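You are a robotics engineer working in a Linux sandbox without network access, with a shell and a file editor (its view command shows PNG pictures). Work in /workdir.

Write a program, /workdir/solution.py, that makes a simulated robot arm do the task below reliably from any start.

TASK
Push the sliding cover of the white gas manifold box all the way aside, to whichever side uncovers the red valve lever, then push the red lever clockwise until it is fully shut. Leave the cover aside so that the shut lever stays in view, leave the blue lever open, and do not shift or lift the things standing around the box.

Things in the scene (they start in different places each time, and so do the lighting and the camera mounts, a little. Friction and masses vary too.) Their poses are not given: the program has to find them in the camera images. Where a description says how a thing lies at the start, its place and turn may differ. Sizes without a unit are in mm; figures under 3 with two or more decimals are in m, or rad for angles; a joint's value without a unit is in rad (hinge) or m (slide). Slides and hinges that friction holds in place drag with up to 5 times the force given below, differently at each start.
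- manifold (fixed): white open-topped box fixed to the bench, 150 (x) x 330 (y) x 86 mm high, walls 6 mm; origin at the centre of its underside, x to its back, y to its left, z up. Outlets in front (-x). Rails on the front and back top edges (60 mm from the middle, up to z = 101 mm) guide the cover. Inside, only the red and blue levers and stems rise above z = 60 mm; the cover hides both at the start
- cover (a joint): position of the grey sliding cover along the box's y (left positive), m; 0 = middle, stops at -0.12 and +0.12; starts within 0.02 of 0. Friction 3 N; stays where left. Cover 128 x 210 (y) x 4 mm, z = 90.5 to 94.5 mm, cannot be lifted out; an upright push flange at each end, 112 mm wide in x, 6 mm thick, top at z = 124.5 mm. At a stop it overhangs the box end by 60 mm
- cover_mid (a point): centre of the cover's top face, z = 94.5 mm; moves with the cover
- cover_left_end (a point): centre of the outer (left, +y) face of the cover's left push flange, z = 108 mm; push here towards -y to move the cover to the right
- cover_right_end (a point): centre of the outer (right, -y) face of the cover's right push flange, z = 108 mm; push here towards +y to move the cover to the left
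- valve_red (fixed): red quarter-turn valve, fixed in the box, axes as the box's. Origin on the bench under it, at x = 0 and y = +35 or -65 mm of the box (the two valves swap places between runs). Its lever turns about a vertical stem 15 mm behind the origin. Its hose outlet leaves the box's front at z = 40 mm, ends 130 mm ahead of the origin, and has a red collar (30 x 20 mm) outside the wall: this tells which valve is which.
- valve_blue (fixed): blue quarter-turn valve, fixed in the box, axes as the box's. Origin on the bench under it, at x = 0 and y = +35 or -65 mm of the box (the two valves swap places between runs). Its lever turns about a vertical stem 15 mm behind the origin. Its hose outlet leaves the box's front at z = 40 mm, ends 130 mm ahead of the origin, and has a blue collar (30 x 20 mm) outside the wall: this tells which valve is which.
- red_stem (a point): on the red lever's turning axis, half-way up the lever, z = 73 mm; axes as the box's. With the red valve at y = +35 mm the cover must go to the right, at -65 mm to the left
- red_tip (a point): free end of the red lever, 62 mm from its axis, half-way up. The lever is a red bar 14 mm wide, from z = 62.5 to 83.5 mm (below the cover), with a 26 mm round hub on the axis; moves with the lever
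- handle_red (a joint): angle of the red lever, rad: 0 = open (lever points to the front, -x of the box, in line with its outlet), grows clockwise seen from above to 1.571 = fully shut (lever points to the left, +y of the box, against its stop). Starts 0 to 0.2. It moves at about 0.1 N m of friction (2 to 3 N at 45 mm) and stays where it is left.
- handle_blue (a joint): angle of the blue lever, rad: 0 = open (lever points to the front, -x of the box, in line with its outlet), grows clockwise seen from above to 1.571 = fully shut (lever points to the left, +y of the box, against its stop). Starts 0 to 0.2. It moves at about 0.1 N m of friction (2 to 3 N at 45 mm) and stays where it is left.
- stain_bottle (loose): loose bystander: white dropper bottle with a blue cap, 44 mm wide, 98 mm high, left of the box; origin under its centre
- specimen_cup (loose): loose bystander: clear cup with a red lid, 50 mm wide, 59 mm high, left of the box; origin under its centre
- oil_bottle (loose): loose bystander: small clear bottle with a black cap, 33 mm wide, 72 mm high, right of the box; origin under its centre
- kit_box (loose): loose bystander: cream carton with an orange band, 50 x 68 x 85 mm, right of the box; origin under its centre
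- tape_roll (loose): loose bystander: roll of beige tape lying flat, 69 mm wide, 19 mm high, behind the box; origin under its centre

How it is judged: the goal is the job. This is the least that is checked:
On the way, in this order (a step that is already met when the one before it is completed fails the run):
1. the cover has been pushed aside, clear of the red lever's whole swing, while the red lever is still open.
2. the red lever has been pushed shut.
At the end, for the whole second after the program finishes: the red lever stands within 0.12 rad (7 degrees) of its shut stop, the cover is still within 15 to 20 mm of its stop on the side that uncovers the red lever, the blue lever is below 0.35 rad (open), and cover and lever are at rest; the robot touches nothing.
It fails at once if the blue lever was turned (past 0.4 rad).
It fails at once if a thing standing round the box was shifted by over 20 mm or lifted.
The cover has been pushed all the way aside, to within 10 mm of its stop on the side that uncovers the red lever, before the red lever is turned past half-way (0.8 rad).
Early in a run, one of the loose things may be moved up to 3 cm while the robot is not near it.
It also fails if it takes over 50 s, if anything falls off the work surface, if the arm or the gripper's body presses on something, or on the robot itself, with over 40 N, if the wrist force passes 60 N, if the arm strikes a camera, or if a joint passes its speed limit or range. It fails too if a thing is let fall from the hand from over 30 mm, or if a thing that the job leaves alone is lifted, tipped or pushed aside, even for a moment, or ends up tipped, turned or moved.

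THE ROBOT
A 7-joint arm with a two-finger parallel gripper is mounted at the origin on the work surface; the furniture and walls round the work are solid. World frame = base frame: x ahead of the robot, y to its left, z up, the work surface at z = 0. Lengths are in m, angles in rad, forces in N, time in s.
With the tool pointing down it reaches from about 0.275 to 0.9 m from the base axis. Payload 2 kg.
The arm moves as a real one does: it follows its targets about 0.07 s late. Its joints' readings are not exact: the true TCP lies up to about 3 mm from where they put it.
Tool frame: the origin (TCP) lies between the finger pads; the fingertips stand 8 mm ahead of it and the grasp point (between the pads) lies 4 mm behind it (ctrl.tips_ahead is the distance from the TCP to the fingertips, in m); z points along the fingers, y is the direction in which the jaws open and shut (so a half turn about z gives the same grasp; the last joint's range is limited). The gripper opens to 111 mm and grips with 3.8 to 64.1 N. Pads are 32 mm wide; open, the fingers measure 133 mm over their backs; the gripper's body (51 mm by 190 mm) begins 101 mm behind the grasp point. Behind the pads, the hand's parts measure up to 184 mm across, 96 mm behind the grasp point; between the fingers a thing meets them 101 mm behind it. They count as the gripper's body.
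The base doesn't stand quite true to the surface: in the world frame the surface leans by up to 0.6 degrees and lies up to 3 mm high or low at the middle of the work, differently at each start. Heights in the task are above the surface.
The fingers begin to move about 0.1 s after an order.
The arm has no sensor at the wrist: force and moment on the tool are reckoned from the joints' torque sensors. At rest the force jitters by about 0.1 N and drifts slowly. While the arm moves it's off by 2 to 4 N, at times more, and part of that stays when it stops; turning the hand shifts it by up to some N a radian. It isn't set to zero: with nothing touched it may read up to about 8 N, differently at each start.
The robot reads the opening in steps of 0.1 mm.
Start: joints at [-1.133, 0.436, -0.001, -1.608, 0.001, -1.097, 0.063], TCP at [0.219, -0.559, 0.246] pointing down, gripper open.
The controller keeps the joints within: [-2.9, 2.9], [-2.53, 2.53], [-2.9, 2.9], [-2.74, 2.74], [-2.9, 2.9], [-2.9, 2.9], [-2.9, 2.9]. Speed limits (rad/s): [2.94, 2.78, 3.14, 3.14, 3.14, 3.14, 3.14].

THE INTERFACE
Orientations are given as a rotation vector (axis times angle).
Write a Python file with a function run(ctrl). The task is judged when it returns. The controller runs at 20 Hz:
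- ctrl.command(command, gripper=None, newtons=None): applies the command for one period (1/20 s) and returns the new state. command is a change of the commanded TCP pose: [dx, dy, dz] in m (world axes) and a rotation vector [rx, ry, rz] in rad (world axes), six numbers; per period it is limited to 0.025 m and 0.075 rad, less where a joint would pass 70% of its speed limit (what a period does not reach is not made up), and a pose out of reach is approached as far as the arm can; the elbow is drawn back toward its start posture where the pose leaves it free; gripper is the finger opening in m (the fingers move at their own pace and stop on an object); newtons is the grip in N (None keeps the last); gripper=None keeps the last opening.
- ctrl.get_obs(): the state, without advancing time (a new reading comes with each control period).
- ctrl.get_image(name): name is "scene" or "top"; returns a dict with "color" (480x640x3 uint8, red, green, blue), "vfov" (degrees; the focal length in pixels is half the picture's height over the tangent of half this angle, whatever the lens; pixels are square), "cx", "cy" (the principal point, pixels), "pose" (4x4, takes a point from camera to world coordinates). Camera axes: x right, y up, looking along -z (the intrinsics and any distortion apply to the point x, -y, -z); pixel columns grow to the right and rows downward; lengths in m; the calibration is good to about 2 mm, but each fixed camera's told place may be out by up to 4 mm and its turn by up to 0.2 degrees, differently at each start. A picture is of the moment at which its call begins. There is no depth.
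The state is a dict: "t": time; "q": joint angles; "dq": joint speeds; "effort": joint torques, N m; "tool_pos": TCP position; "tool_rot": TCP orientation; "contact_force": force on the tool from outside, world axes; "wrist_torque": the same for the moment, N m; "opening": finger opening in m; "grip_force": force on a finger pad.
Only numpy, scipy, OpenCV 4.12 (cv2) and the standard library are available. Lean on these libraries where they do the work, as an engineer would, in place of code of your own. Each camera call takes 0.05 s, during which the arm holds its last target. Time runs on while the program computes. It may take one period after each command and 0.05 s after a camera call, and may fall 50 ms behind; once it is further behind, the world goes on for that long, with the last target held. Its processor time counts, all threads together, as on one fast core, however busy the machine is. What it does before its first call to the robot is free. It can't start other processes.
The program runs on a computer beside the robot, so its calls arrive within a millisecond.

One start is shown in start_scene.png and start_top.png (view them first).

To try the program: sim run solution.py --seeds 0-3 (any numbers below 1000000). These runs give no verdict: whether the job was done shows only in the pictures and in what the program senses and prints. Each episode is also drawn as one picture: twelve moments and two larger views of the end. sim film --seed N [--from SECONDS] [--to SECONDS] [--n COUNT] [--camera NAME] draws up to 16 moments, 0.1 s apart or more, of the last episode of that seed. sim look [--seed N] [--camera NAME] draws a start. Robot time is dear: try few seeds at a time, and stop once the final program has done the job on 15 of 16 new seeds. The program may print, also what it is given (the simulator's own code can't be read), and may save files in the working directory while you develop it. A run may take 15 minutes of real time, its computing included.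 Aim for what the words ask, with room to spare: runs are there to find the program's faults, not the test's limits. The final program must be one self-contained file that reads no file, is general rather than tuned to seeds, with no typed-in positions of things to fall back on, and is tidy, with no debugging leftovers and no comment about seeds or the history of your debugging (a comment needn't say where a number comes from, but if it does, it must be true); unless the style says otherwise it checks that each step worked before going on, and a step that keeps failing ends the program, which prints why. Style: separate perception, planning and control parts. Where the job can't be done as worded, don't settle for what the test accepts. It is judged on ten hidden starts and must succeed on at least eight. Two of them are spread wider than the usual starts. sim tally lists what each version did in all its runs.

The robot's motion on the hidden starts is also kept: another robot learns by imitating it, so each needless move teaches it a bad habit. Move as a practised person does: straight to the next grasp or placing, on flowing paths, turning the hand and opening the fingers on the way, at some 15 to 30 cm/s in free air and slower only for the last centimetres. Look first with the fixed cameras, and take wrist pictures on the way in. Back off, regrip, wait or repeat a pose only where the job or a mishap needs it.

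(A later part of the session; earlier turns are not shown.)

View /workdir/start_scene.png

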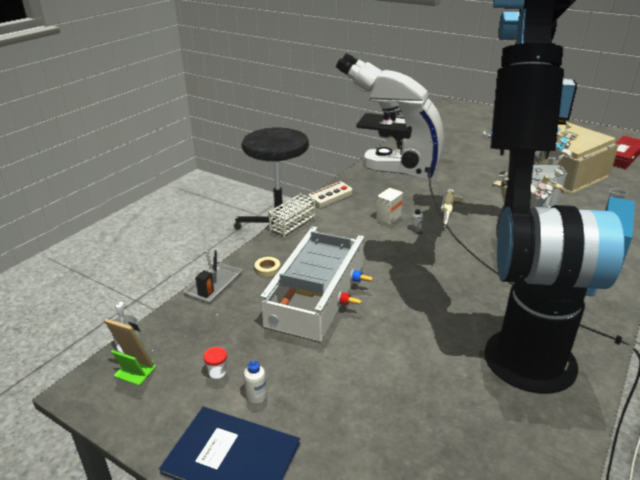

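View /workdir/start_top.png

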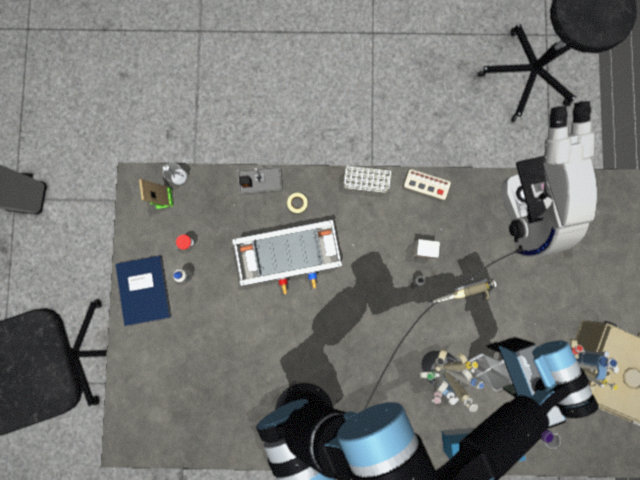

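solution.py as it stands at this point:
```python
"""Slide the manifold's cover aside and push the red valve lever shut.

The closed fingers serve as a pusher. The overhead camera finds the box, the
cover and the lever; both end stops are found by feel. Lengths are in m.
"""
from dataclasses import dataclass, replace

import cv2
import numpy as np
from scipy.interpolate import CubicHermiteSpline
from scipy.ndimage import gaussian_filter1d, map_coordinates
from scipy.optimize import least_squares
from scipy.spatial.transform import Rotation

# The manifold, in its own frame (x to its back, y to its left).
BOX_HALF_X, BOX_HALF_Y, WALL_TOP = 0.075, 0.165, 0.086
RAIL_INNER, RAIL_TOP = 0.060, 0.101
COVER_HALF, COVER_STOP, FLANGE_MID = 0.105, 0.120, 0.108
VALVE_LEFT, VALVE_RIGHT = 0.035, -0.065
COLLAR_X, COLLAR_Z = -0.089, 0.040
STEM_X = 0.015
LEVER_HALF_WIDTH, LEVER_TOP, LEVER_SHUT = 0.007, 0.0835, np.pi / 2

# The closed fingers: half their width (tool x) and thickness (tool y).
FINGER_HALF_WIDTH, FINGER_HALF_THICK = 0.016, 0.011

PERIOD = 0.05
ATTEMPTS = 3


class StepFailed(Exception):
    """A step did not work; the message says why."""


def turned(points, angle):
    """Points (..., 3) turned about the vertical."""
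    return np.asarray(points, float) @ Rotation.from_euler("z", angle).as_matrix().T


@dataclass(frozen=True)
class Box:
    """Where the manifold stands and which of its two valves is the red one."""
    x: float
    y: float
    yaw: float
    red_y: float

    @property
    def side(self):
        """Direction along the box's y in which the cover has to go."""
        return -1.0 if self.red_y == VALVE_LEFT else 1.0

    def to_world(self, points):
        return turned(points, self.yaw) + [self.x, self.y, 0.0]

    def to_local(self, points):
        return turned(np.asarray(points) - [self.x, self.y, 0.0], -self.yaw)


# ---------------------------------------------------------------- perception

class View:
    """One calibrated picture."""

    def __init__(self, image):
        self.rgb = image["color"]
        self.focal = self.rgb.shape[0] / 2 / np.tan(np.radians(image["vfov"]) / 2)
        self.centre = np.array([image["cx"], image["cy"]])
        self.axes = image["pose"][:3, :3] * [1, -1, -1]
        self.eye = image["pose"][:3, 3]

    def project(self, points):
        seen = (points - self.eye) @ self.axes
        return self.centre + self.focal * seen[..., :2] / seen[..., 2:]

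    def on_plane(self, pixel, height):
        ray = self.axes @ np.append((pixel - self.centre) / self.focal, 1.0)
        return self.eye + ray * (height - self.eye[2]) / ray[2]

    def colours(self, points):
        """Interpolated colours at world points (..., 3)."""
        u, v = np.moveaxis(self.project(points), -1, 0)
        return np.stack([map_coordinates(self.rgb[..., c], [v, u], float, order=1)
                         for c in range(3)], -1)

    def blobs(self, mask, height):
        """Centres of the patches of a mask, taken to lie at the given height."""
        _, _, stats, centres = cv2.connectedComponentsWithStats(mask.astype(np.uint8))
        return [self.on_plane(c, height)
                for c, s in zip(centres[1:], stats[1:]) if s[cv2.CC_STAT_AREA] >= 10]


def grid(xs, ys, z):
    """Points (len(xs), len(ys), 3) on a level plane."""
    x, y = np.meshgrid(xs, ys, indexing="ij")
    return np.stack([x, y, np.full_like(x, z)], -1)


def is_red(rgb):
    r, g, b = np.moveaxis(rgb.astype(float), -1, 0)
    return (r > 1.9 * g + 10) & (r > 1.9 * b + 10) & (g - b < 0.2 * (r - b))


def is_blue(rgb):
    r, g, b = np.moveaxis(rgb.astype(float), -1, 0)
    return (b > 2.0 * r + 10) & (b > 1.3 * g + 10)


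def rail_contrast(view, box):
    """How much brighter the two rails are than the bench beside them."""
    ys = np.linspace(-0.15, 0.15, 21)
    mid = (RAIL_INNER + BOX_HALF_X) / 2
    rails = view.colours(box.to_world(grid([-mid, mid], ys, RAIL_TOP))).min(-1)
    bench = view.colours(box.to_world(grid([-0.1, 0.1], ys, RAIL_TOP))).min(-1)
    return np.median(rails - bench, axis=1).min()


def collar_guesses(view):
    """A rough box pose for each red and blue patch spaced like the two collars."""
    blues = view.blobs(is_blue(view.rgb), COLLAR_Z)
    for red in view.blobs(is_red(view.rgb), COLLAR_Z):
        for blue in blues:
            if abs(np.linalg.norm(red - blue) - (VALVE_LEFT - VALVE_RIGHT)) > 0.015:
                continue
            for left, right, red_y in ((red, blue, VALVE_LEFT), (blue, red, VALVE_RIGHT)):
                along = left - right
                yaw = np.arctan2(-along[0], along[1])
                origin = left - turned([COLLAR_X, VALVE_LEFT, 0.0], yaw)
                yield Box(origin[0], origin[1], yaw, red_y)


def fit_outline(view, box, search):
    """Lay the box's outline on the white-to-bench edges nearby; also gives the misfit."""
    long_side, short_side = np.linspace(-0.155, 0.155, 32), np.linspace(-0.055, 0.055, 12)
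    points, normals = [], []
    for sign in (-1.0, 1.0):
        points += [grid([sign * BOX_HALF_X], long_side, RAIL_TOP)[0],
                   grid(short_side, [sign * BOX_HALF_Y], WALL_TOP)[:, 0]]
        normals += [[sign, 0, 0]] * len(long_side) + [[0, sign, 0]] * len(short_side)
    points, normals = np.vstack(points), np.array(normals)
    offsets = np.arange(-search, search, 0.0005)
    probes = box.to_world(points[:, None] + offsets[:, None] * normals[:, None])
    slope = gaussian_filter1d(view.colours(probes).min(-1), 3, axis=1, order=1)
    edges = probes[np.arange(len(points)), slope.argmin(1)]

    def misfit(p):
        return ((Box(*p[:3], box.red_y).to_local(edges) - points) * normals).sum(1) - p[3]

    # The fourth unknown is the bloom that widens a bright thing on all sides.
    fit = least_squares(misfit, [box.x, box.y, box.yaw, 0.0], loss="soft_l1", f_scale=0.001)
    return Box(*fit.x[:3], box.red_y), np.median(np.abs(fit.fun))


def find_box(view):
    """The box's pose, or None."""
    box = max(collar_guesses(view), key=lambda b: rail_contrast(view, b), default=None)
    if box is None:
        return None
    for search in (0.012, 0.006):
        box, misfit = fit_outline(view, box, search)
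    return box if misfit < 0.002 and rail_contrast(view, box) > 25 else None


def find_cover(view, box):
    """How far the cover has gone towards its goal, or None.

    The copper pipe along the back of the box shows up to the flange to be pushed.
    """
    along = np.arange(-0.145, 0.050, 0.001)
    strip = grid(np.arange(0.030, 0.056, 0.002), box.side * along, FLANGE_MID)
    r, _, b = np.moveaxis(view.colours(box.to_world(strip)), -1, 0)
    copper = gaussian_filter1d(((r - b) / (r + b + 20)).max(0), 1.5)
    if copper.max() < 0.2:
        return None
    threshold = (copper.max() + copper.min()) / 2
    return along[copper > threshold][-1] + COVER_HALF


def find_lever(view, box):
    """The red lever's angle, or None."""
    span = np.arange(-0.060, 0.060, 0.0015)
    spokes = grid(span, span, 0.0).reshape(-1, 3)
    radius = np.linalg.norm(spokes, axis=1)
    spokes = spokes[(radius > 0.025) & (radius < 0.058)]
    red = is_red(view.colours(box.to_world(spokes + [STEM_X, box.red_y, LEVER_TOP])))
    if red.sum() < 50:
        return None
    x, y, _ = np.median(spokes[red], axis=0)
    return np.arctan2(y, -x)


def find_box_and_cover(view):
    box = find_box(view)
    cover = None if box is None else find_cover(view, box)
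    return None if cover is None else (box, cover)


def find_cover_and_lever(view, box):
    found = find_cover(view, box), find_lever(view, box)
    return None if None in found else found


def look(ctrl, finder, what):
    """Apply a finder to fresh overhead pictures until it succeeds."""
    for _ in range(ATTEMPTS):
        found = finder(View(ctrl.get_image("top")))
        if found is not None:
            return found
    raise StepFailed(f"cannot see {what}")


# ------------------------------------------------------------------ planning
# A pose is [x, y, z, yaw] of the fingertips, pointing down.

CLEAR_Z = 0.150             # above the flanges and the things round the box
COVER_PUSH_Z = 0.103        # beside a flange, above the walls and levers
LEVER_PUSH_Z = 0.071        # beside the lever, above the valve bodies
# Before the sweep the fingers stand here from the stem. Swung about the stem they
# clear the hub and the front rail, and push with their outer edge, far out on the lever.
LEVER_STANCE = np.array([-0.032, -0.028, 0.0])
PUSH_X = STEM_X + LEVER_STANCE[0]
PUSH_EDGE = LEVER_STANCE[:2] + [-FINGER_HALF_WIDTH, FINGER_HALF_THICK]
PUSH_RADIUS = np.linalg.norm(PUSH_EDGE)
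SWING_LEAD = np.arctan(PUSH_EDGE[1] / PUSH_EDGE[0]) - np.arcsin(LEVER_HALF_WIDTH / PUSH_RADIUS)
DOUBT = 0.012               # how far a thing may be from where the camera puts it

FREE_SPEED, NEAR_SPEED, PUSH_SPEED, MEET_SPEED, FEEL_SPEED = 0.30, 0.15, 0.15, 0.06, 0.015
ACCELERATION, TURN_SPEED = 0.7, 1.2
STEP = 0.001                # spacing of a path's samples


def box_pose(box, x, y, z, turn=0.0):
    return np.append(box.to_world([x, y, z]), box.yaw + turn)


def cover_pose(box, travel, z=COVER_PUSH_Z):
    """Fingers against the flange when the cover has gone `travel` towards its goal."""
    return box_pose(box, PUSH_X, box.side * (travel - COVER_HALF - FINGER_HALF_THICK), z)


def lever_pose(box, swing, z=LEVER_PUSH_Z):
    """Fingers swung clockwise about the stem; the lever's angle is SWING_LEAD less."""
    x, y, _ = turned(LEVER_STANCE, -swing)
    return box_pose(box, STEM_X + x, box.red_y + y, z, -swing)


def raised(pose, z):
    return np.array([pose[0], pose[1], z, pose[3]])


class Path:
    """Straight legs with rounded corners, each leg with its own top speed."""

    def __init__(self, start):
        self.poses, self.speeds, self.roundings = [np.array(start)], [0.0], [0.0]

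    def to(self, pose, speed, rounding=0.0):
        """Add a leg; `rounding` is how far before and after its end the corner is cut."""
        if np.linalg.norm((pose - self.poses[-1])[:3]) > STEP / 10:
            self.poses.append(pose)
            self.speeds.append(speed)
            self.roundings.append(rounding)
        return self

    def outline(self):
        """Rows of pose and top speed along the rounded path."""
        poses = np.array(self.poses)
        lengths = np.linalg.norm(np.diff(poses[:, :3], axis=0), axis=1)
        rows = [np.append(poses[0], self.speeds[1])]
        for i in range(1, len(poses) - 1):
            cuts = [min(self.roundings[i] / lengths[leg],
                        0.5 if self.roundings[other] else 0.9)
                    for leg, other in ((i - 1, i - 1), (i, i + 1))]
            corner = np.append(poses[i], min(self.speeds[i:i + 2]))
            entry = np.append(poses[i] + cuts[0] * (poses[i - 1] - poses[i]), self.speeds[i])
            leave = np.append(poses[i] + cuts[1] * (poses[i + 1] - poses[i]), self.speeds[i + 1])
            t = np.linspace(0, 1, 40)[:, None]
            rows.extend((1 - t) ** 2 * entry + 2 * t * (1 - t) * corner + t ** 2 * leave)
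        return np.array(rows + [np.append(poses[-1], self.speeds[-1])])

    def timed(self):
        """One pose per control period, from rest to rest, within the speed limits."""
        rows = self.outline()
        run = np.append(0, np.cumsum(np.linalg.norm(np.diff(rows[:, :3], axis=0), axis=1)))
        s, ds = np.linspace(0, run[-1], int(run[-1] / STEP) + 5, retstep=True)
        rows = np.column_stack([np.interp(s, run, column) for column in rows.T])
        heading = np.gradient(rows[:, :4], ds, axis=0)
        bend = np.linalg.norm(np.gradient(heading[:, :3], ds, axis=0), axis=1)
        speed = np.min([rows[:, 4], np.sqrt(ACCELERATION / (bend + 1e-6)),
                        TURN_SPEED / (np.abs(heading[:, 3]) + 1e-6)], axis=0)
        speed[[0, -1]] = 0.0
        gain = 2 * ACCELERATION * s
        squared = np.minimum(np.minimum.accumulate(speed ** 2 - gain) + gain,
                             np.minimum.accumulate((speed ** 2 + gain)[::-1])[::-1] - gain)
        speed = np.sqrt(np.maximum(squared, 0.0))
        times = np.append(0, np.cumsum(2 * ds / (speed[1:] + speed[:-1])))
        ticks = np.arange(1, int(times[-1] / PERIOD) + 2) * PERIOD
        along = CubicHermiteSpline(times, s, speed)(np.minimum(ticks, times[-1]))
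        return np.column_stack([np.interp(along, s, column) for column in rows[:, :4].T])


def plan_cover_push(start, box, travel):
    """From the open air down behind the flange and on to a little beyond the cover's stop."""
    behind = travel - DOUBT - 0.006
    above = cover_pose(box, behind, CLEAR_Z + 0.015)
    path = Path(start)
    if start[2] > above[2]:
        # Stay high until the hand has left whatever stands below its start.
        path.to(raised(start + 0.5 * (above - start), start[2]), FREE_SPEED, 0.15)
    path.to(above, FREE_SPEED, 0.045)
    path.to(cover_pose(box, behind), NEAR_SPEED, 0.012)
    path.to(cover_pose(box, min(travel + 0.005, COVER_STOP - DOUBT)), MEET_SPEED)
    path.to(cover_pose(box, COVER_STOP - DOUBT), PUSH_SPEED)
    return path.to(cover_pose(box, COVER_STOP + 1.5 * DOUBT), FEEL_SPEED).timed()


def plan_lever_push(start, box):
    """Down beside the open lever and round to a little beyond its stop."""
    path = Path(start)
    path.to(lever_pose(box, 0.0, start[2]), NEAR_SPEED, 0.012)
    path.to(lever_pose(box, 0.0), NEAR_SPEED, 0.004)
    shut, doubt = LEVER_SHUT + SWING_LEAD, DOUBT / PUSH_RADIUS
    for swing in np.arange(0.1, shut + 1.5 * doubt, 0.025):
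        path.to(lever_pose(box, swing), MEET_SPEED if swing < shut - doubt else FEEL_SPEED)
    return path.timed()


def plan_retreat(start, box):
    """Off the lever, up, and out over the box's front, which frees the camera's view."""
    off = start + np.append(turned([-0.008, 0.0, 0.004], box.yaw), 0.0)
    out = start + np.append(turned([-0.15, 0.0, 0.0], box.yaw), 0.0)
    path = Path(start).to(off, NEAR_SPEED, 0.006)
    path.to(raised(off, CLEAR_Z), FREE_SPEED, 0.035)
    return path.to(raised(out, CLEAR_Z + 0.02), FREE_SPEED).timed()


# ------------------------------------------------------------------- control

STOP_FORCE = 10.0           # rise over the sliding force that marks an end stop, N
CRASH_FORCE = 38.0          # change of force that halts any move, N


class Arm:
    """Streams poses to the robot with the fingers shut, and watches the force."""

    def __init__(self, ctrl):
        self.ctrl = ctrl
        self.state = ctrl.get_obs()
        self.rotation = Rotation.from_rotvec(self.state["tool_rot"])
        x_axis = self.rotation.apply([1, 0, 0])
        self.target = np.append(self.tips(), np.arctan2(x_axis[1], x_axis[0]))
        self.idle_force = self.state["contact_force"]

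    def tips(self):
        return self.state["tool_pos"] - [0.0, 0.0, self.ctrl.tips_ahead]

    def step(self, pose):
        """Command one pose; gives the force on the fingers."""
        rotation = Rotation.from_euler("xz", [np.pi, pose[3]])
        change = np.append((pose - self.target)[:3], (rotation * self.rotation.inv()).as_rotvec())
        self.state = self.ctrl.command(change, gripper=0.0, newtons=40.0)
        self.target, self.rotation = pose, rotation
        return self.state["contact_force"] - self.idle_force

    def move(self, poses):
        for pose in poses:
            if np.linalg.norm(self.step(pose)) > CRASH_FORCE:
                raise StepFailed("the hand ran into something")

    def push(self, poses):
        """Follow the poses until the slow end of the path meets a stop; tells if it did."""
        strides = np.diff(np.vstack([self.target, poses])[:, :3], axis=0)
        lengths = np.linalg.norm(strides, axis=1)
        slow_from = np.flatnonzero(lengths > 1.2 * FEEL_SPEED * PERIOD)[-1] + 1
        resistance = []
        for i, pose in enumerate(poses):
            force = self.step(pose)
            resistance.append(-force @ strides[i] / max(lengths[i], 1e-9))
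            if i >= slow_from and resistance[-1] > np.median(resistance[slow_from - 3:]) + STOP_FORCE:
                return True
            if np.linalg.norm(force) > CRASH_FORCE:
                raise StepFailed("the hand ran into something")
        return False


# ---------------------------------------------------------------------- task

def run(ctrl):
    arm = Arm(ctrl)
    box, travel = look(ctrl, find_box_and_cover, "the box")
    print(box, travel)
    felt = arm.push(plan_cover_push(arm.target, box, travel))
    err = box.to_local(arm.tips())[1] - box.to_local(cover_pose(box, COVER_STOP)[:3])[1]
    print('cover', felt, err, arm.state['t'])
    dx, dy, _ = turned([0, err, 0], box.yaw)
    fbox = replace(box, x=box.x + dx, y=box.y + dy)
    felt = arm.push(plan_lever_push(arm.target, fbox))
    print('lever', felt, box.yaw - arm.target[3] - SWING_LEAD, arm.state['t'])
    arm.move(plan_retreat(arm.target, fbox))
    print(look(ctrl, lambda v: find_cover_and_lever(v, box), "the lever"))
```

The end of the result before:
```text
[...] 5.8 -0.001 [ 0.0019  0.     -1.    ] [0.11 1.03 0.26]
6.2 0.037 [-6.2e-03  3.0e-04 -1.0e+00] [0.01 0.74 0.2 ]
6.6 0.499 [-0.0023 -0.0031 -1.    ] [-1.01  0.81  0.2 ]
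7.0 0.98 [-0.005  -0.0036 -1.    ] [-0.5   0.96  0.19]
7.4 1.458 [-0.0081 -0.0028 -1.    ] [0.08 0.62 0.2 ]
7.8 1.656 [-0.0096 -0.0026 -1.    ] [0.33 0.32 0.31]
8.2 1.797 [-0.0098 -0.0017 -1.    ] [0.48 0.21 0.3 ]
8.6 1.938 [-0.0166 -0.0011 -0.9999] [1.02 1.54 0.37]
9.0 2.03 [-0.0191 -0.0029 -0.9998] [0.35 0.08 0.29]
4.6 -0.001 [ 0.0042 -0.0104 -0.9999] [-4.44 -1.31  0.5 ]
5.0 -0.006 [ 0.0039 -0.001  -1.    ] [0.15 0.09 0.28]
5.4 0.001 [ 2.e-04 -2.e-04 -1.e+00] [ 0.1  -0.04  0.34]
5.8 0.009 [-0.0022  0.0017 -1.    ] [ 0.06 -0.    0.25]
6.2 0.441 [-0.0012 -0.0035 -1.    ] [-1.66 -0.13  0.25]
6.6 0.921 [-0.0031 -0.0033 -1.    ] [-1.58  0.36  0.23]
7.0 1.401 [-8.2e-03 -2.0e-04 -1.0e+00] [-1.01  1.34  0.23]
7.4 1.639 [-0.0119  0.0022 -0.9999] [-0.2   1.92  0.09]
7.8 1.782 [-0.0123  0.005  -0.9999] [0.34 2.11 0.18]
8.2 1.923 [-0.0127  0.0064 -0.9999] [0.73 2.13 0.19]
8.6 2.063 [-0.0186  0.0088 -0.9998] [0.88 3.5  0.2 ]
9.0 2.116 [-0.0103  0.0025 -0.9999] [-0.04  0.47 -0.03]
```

```bash
cd /workdir; python3 - <<'E'
s=open('solution.py').read()
s=s.replace('''    x, y, _ = np.median(spokes[red], axis=0)
    return np.arctan2(y, -x)
''','''    return np.median(np.arctan2(spokes[red, 1], -spokes[red, 0]))
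''')
s=s.replace('''DOUBT = 0.012               # how far a thing may be from where the camera puts it

FREE_SPEED, NEAR_SPEED, PUSH_SPEED, MEET_SPEED, FEEL_SPEED = 0.30, 0.15, 0.15, 0.06, 0.015
''','''SHUT_SWING = LEVER_SHUT + SWING_LEAD

FLANGE_GAP = 0.018          # the fingers come down this far behind the flange
FEEL_LENGTH = 0.008         # a push slows down this far before the expected stop
OVERTRAVEL = 0.026          # and may aim this far past it, as the arm gives under load

FREE_SPEED, NEAR_SPEED, MEET_SPEED, FEEL_SPEED = 0.30, 0.15, 0.06, 0.025
''')
s=s.replace('''def raised(pose, z):
''','''def shifted(pose, box, x=0.0, y=0.0):
    """A pose moved along the box's axes."""
    return pose + np.append(turned([x, y, 0.0], box.yaw), 0.0)


def raised(pose, z):
''')
s=s.replace('''class Path:''','''@dataclass(frozen=True)
class Push:
    """A timed path that ends by pressing along `direction` on a stop expected at `stop`."""
    poses: np.ndarray
    stop: np.ndarray
    direction: np.ndarray

    def beyond_stop(self, point):
        return (point - self.stop) @ self.direction


class Path:''')
s=s[:s.index("def plan_cover_push")]+'''def plan_cover_push(start, box, travel):
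    """From the open air down behind the flange and on into the cover's stop."""
    above = cover_pose(box, travel - FLANGE_GAP, CLEAR_Z + 0.015)
    slow_from = COVER_STOP - FEEL_LENGTH
    path = Path(start)
    # Stay high until the hand has left whatever stands below its start.
    path.to(raised((start + above) / 2, max(start[2], above[2])), FREE_SPEED, 0.15)
    path.to(above, FREE_SPEED, 0.045)
    path.to(raised(above, COVER_PUSH_Z), NEAR_SPEED, 0.012)
    path.to(cover_pose(box, min(travel + 0.005, slow_from)), MEET_SPEED)
    path.to(cover_pose(box, slow_from), NEAR_SPEED)
    path.to(cover_pose(box, COVER_STOP + OVERTRAVEL), FEEL_SPEED)
    return Push(path.timed(), cover_pose(box, COVER_STOP)[:3], turned([0, box.side, 0], box.yaw))


def plan_lever_push(start, box):
    """Down beside the open lever, round with it, and squarely into its stop."""
    stance, shut = lever_pose(box, 0.0), lever_pose(box, SHUT_SWING)
    slow_from = SHUT_SWING - FEEL_LENGTH / PUSH_RADIUS
    path = Path(start)
    path.to(raised(stance, start[2]), NEAR_SPEED, 0.010)
    path.to(stance, NEAR_SPEED, 0.004)
    for swing in np.linspace(0.1, SHUT_SWING, 70):
        path.to(lever_pose(box, swing), MEET_SPEED if swing < slow_from else FEEL_SPEED)
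    path.to(shifted(shut, box, x=OVERTRAVEL), FEEL_SPEED)
    return Push(path.timed(), shut[:3], turned([1, 0, 0], box.yaw))


def plan_retreat(start, tips, box, push):
    """Off the thing pushed, up, and out over the box's front, which frees the camera's view."""
    off = np.append(tips - 0.005 * push.direction, start[3])
    height = max(CLEAR_Z, off[2])
    path = Path(start).to(off, NEAR_SPEED, 0.006)
    path.to(raised(off, height), FREE_SPEED, 0.035)
    return path.to(raised(shifted(off, box, x=-0.15), height + 0.02), FREE_SPEED).timed()


# ------------------------------------------------------------------- control

STOP_WINDOW = 0.014         # a stop may be this far from where the camera puts it
STOP_FORCE = 7.0            # rise over the sliding force that marks a stop, N
FIRM_STOP_FORCE = 18.0      # the same on a repeated try: more than any friction, N
CRASH_FORCE = 42.0          # force that halts a push wherever it is, N


class Arm:
    """Streams poses to the robot with the fingers shut, and feels for stops."""

    def __init__(self, ctrl):
        self.ctrl = ctrl
        self.state = ctrl.get_obs()
        self.rotation = Rotation.from_rotvec(self.state["tool_rot"])
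        x_axis = self.rotation.apply([1, 0, 0])
        self.target = np.append(self.tips, np.arctan2(x_axis[1], x_axis[0]))
        self.idle_force = self.state["contact_force"]

    @property
    def tips(self):
        return self.state["tool_pos"] - [0.0, 0.0, self.ctrl.tips_ahead]

    def step(self, pose):
        rotation = Rotation.from_euler("xz", [np.pi, pose[3]])
        change = np.append((pose - self.target)[:3], (rotation * self.rotation.inv()).as_rotvec())
        self.state = self.ctrl.command(change, gripper=0.0, newtons=40.0)
        self.target, self.rotation = pose, rotation

    def move(self, poses):
        for pose in poses:
            self.step(pose)

    def push(self, push, stop_force):
        """Follow a push until the fingers stall against a rising force.

        Tells whether that happened where the stop was expected.
        """
        progress, resistance = [], []
        for pose in push.poses:
            self.step(pose)
            force = self.state["contact_force"] - self.idle_force
            progress.append(push.beyond_stop(self.tips))
            resistance.append(-force @ push.direction)
            near_stop = np.linalg.norm(self.tips - push.stop) < STOP_WINDOW
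            if np.linalg.norm(force) > CRASH_FORCE:
                return near_stop
            stalled = np.ptp(progress[-3:]) < 0.5 * FEEL_SPEED * PERIOD
            if near_stop and stalled and resistance[-1] - min(resistance[-10:]) > stop_force:
                return True
        return False


# ---------------------------------------------------------------------- task

COVER_TOLERANCE, LEVER_TOLERANCE = 0.009, 0.08


def shut_red_valve(ctrl):
    arm = Arm(ctrl)
    seen_box, travel = look(ctrl, find_box_and_cover, "the box and its cover")
    box, cover_aside, stop_force = seen_box, False, STOP_FORCE
    for _ in range(ATTEMPTS):
        if not cover_aside:
            push = plan_cover_push(arm.target, box, travel)
            cover_aside = arm.push(push, stop_force)
            if cover_aside:
                # The stop, as felt, gives the box's place along y better than the camera.
                dx, dy, _ = push.beyond_stop(arm.tips) * push.direction
                box = replace(box, x=box.x + dx, y=box.y + dy)
        if cover_aside:
            push = plan_lever_push(arm.target, box)
            arm.push(push, stop_force)
        arm.move(plan_retreat(arm.target, arm.tips, box, push))

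        travel = look(ctrl, lambda view: find_cover(view, seen_box), "the cover")
        cover_aside = travel > COVER_STOP - COVER_TOLERANCE
        if cover_aside:
            angle = look(ctrl, lambda view: find_lever(view, seen_box), "the red lever")
            if angle > LEVER_SHUT - LEVER_TOLERANCE:
                print(f"Done: cover {travel * 1000:.0f} mm aside, red lever at {angle:.2f} rad.")
                return
            trouble = f"the red lever stands at {angle:.2f} rad, short of shut"
        else:
            trouble = f"the cover is only {travel * 1000:.0f} mm aside"
        print(f"Not done: {trouble}.")
        stop_force = FIRM_STOP_FORCE
    raise StepFailed(f"after {ATTEMPTS} tries {trouble}")


def run(ctrl):
    try:
        shut_red_valve(ctrl)
    except StepFailed as failure:
        print(f"Stopped: {failure}.")
'''
a=s.index("def find_cover_and_lever");b=s.index("def look(")
s=s[:a]+s[b:]
open('solution.py','w').write(s)
E
cat > ana.py <<'E'
import pickle,sys,glob,numpy as np
from solution import *
np.set_printoptions(suppress=True,precision=1,linewidth=170)
T=[]
for f in sorted(glob.glob('data/r*'))[-int(sys.argv[1]):]:
    o0,L,I=pickle.load(open(f,'rb'));b,tr=find_box_and_cover(View(I[0]))
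    P=b.to_local(np.array([o['tool_pos'] for c,o in L])-[0,0,.008])*1000
    cv=(P[:,2]<110)&(P[:,2]>95);cv[np.argmax(P[:,2]<90):]=False;lv=P[:,2]<80
    ey=(P[cv,1]*b.side).max()-4
    ex=P[lv,0].max()-b.to_local(lever_pose(b,SHUT_SWING)[:3])[0]*1000
    tc=[o['t'] for c,o in L if o['opening']<.002][0]
    v=View(I[-1])
    print(f[-10:],'box %.3f %.3f %.2f red %.3f cov %.3f | stop err y %.1f x %.1f | minx %.1f z %.1f..%.1f closed %.2f n_img %d T %.1f'%(b.x,b.y,b.yaw,b.red_y,tr,ey,ex,P[lv,0].min(),P[lv,2].min(),np.median(P[lv,2]),tc,len(I),L[-1][1]['t']),'%.3f %.2f'%(find_cover(v,b),find_lever(v,b)))
    T.append(v.colours(b.to_world(grid(np.arange(.12,-.14,-.001),np.arange(.24,-.24,-.001),.09))).astype(np.uint8)[...,::-1])
while len(T)%4:T.append(T[0]*0)
cv2.imwrite('g.png',np.vstack([np.hstack(T[i:i+4]) for i in range(0,len(T),4)]))
E
cat solution.py wrap.txt > dev.py; sim run dev.py --seeds 2-5; python3 ana.py 4
```

View /workdir/g.png

```text
seed 2: ran (10.55 s)
  peaks (forces smoothed over 0.04 s; joint_speed as a share of its limit): {'wrist_N': 26.67, 'joint_speed': 0.35}
  printed:
    Done: cover 117 mm aside, red lever at 1.57 rad.
    /workdir/data/r1799214654285941460.pkl
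seed 3: ran (10.75 s)
  peaks (forces smoothed over 0.04 s; joint_speed as a share of its limit): {'wrist_N': 22.11, 'joint_speed': 0.35}
  printed:
    Done: cover 118 mm aside, red lever at 1.57 rad.
    /workdir/data/r1799214652012465530.pkl
seed 4: ran (10.4 s)
  peaks (forces smoothed over 0.04 s; joint_speed as a share of its limit): {'wrist_N': 23.61, 'joint_speed': 0.35}
  printed:
    Done: cover 118 mm aside, red lever at 1.54 rad.
    /workdir/data/r1799214652991980622.pkl
seed 5: ran (11.2 s)
  peaks (forces smoothed over 0.04 s; joint_speed as a share of its limit): {'wrist_N': 26.95, 'joint_speed': 0.35}
  printed:
    Done: cover 117 mm aside, red lever at 1.57 rad.
    /workdir/data/r1799214652728901950.pkl
seed 2 drawn, picture: /workdir/pics/film_13_2.png
seed 3 drawn, picture: /workdir/pics/film_13_3.png
seed 4 drawn, picture: /workdir/pics/film_13_4.png
seed 5 drawn, picture: /workdir/pics/film_13_5.png
4 run
465530.pkl box 0.553 0.009 0.04 red -0.065 cov 0.003 | stop err y 6.0 x 4.1 | minx -29.4 z 66.8..69.6 closed 0.65 n_img 3 T 9.3 0.118 1.57
901950.pkl box 0.550 0.108 -0.12 red 0.035 cov -0.022 | stop err y -1.4 x 2.4 | minx -30.7 z 66.4..68.8 closed 0.65 n_img 3 T 9.8 0.117 1.57
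980622.pkl box 0.558 -0.031 -0.22 red -0.065 cov 0.010 | stop err y 2.5 x 7.0 | minx -29.6 z 67.3..69.3 closed 0.65 n_img 3 T 9.0 0.118 1.54
941460.pkl box 0.558 0.056 -0.21 red -0.065 cov 0.004 | stop err y 0.6 x -0.2 | minx -30.3 z 66.9..69.6 closed 0.65 n_img 3 T 9.2 0.117 1.57
```

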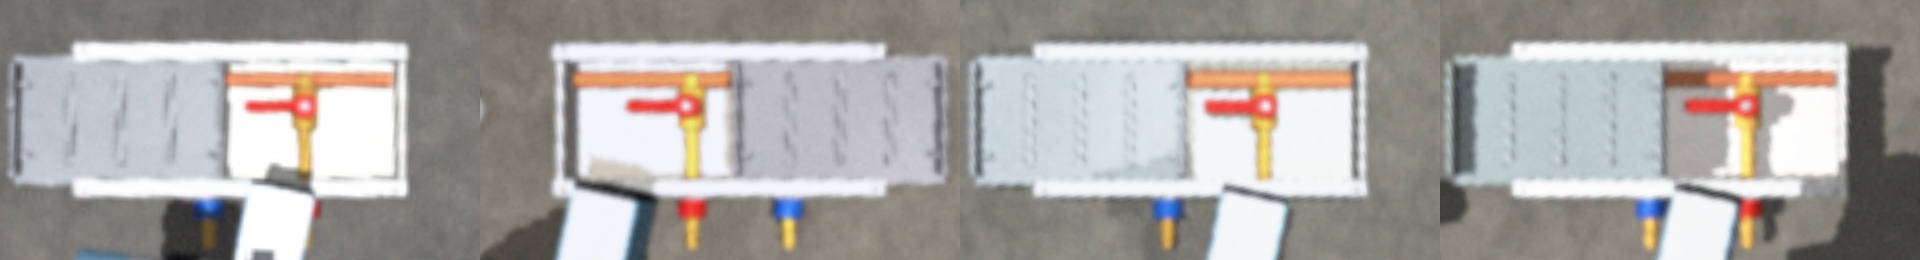

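```bash
cd /workdir; python3 - <<'E'
s=open('solution.py').read()
s=s.replace("LEVER_PUSH_Z = 0.071 ","LEVER_PUSH_Z = 0.074 ")
s=s.replace('''    path = Path(start).to(off, NEAR_SPEED, 0.006)
    path.to(raised(off, height), FREE_SPEED, 0.035)
    return path.to(raised(shifted(off, box, x=-0.15), height + 0.02), FREE_SPEED).timed()
''','''    out = raised(shifted(off, box, x=-0.15), height + 0.02)
    out[:2] *= max(1.0, MIN_REACH / np.linalg.norm(out[:2]))
    path = Path(start).to(off, NEAR_SPEED, 0.006)
    path.to(raised(off, height), FREE_SPEED, 0.035)
    return path.to(out, FREE_SPEED).timed()
''')
s=s.replace("CLEAR_Z = 0.150 ","MIN_REACH = 0.30            # nearest the hand comes to the base axis\nCLEAR_Z = 0.150 ")
s=s.replace('''def shifted(pose, box, x=0.0, y=0.0):
    """A pose moved along the box's axes."""
    return pose + np.append(turned([x, y, 0.0], box.yaw), 0.0)''','''def shifted(pose, box, x):
    """A pose moved towards the box's back."""
    return pose + np.append(turned([x, 0.0, 0.0], box.yaw), 0.0)''')
s=s.replace("STOP_WINDOW = 0.014","STOP_WINDOW = 0.016")
open('solution.py','w').write(s)
E
cat solution.py > fault.py; cat >> fault.py <<'E'

_push=Arm.push;N=[0]
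def push(self,p,f):
    N[0]+=1
    if N[0] in(1,3):
        k=np.argmax([np.linalg.norm(q[:3]-p.stop)<.025 and abs(q[2]-p.stop[2])<.002 and abs(p.beyond_stop(q[:3]))<(.02 if N[0]==1 else .008) for q in p.poses]);p=replace(p,poses=p.poses[:k])
    r=_push(self,p,f);print(N[0],r,self.state['t']);return r
Arm.push=push
E
sim run fault.py --seeds 5
```

```text
seed 5: ran (19.75 s)
  peaks (forces smoothed over 0.04 s; joint_speed as a share of its limit): {'wrist_N': 47.17, 'joint_speed': 0.43}
  printed:
    1 False 4.8
    Not done: the cover is only 90 mm aside.
    2 True 8.8
    3 False 10.65
    Not done: the red lever stands at 1.13 rad, short of shut.
    4 True 16.75
    Done: cover 117 mm aside, red lever at 1.57 rad.
seed 5 drawn, picture: /workdir/pics/film_14_5.png
1 run
```

```bash
cd /workdir; sed -i 's/FIRM_STOP_FORCE = 18.0 /FIRM_STOP_FORCE = 16.0 /' solution.py; sim run solution.py --seeds 100-107 | grep -v drawn
cat > ends.py <<'E'
import cv2,sys,glob,numpy as np
T=[cv2.resize(cv2.imread(sorted(glob.glob(f'pics/film_*_{s}.png'))[-1])[810:1010,130:450],None,fx=1.5,fy=1.5,interpolation=cv2.INTER_CUBIC) for s in range(int(sys.argv[1]),int(sys.argv[1])+8)]
cv2.imwrite('g.png',np.vstack([np.hstack(T[:4]),np.hstack(T[4:])]))
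E
python3 ends.py 100
```

View /workdir/g.png

```text
seed 100: ran (10.45 s)
  peaks (forces smoothed over 0.04 s; joint_speed as a share of its limit): {'wrist_N': 24.81, 'joint_speed': 0.34}
  printed:
    Done: cover 117 mm aside, red lever at 1.57 rad.
seed 101: ran (10.15 s)
  peaks (forces smoothed over 0.04 s; joint_speed as a share of its limit): {'wrist_N': 25.52, 'joint_speed': 0.36}
  printed:
    Done: cover 118 mm aside, red lever at 1.54 rad.
seed 102: ran (10.4 s)
  peaks (forces smoothed over 0.04 s; joint_speed as a share of its limit): {'wrist_N': 27.8, 'joint_speed': 0.36}
  printed:
    Done: cover 117 mm aside, red lever at 1.57 rad.
seed 103: ran (11.3 s)
  peaks (forces smoothed over 0.04 s; joint_speed as a share of its limit): {'wrist_N': 29.03, 'joint_speed': 0.35}
  printed:
    Done: cover 118 mm aside, red lever at 1.54 rad.
seed 104: ran (10.8 s)
  peaks (forces smoothed over 0.04 s; joint_speed as a share of its limit): {'wrist_N': 28.06, 'joint_speed': 0.35}
  printed:
    Done: cover 118 mm aside, red lever at 1.53 rad.
seed 105: ran (10.55 s)
  peaks (forces smoothed over 0.04 s; joint_speed as a share of its limit): {'wrist_N': 23.89, 'joint_speed': 0.35}
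  printed:
    Done: cover 117 mm aside, red lever at 1.54 rad.
seed 106: ran (10.5 s)
  peaks (forces smoothed over 0.04 s; joint_speed as a share of its limit): {'wrist_N': 29.83, 'joint_speed': 0.35}
  printed:
    Done: cover 119 mm aside, red lever at 1.54 rad.
seed 107: ran (10.55 s)
  peaks (forces smoothed over 0.04 s; joint_speed as a share of its limit): {'wrist_N': 24.92, 'joint_speed': 0.35}
  printed:
    Done: cover 118 mm aside, red lever at 1.57 rad.
8 run
```

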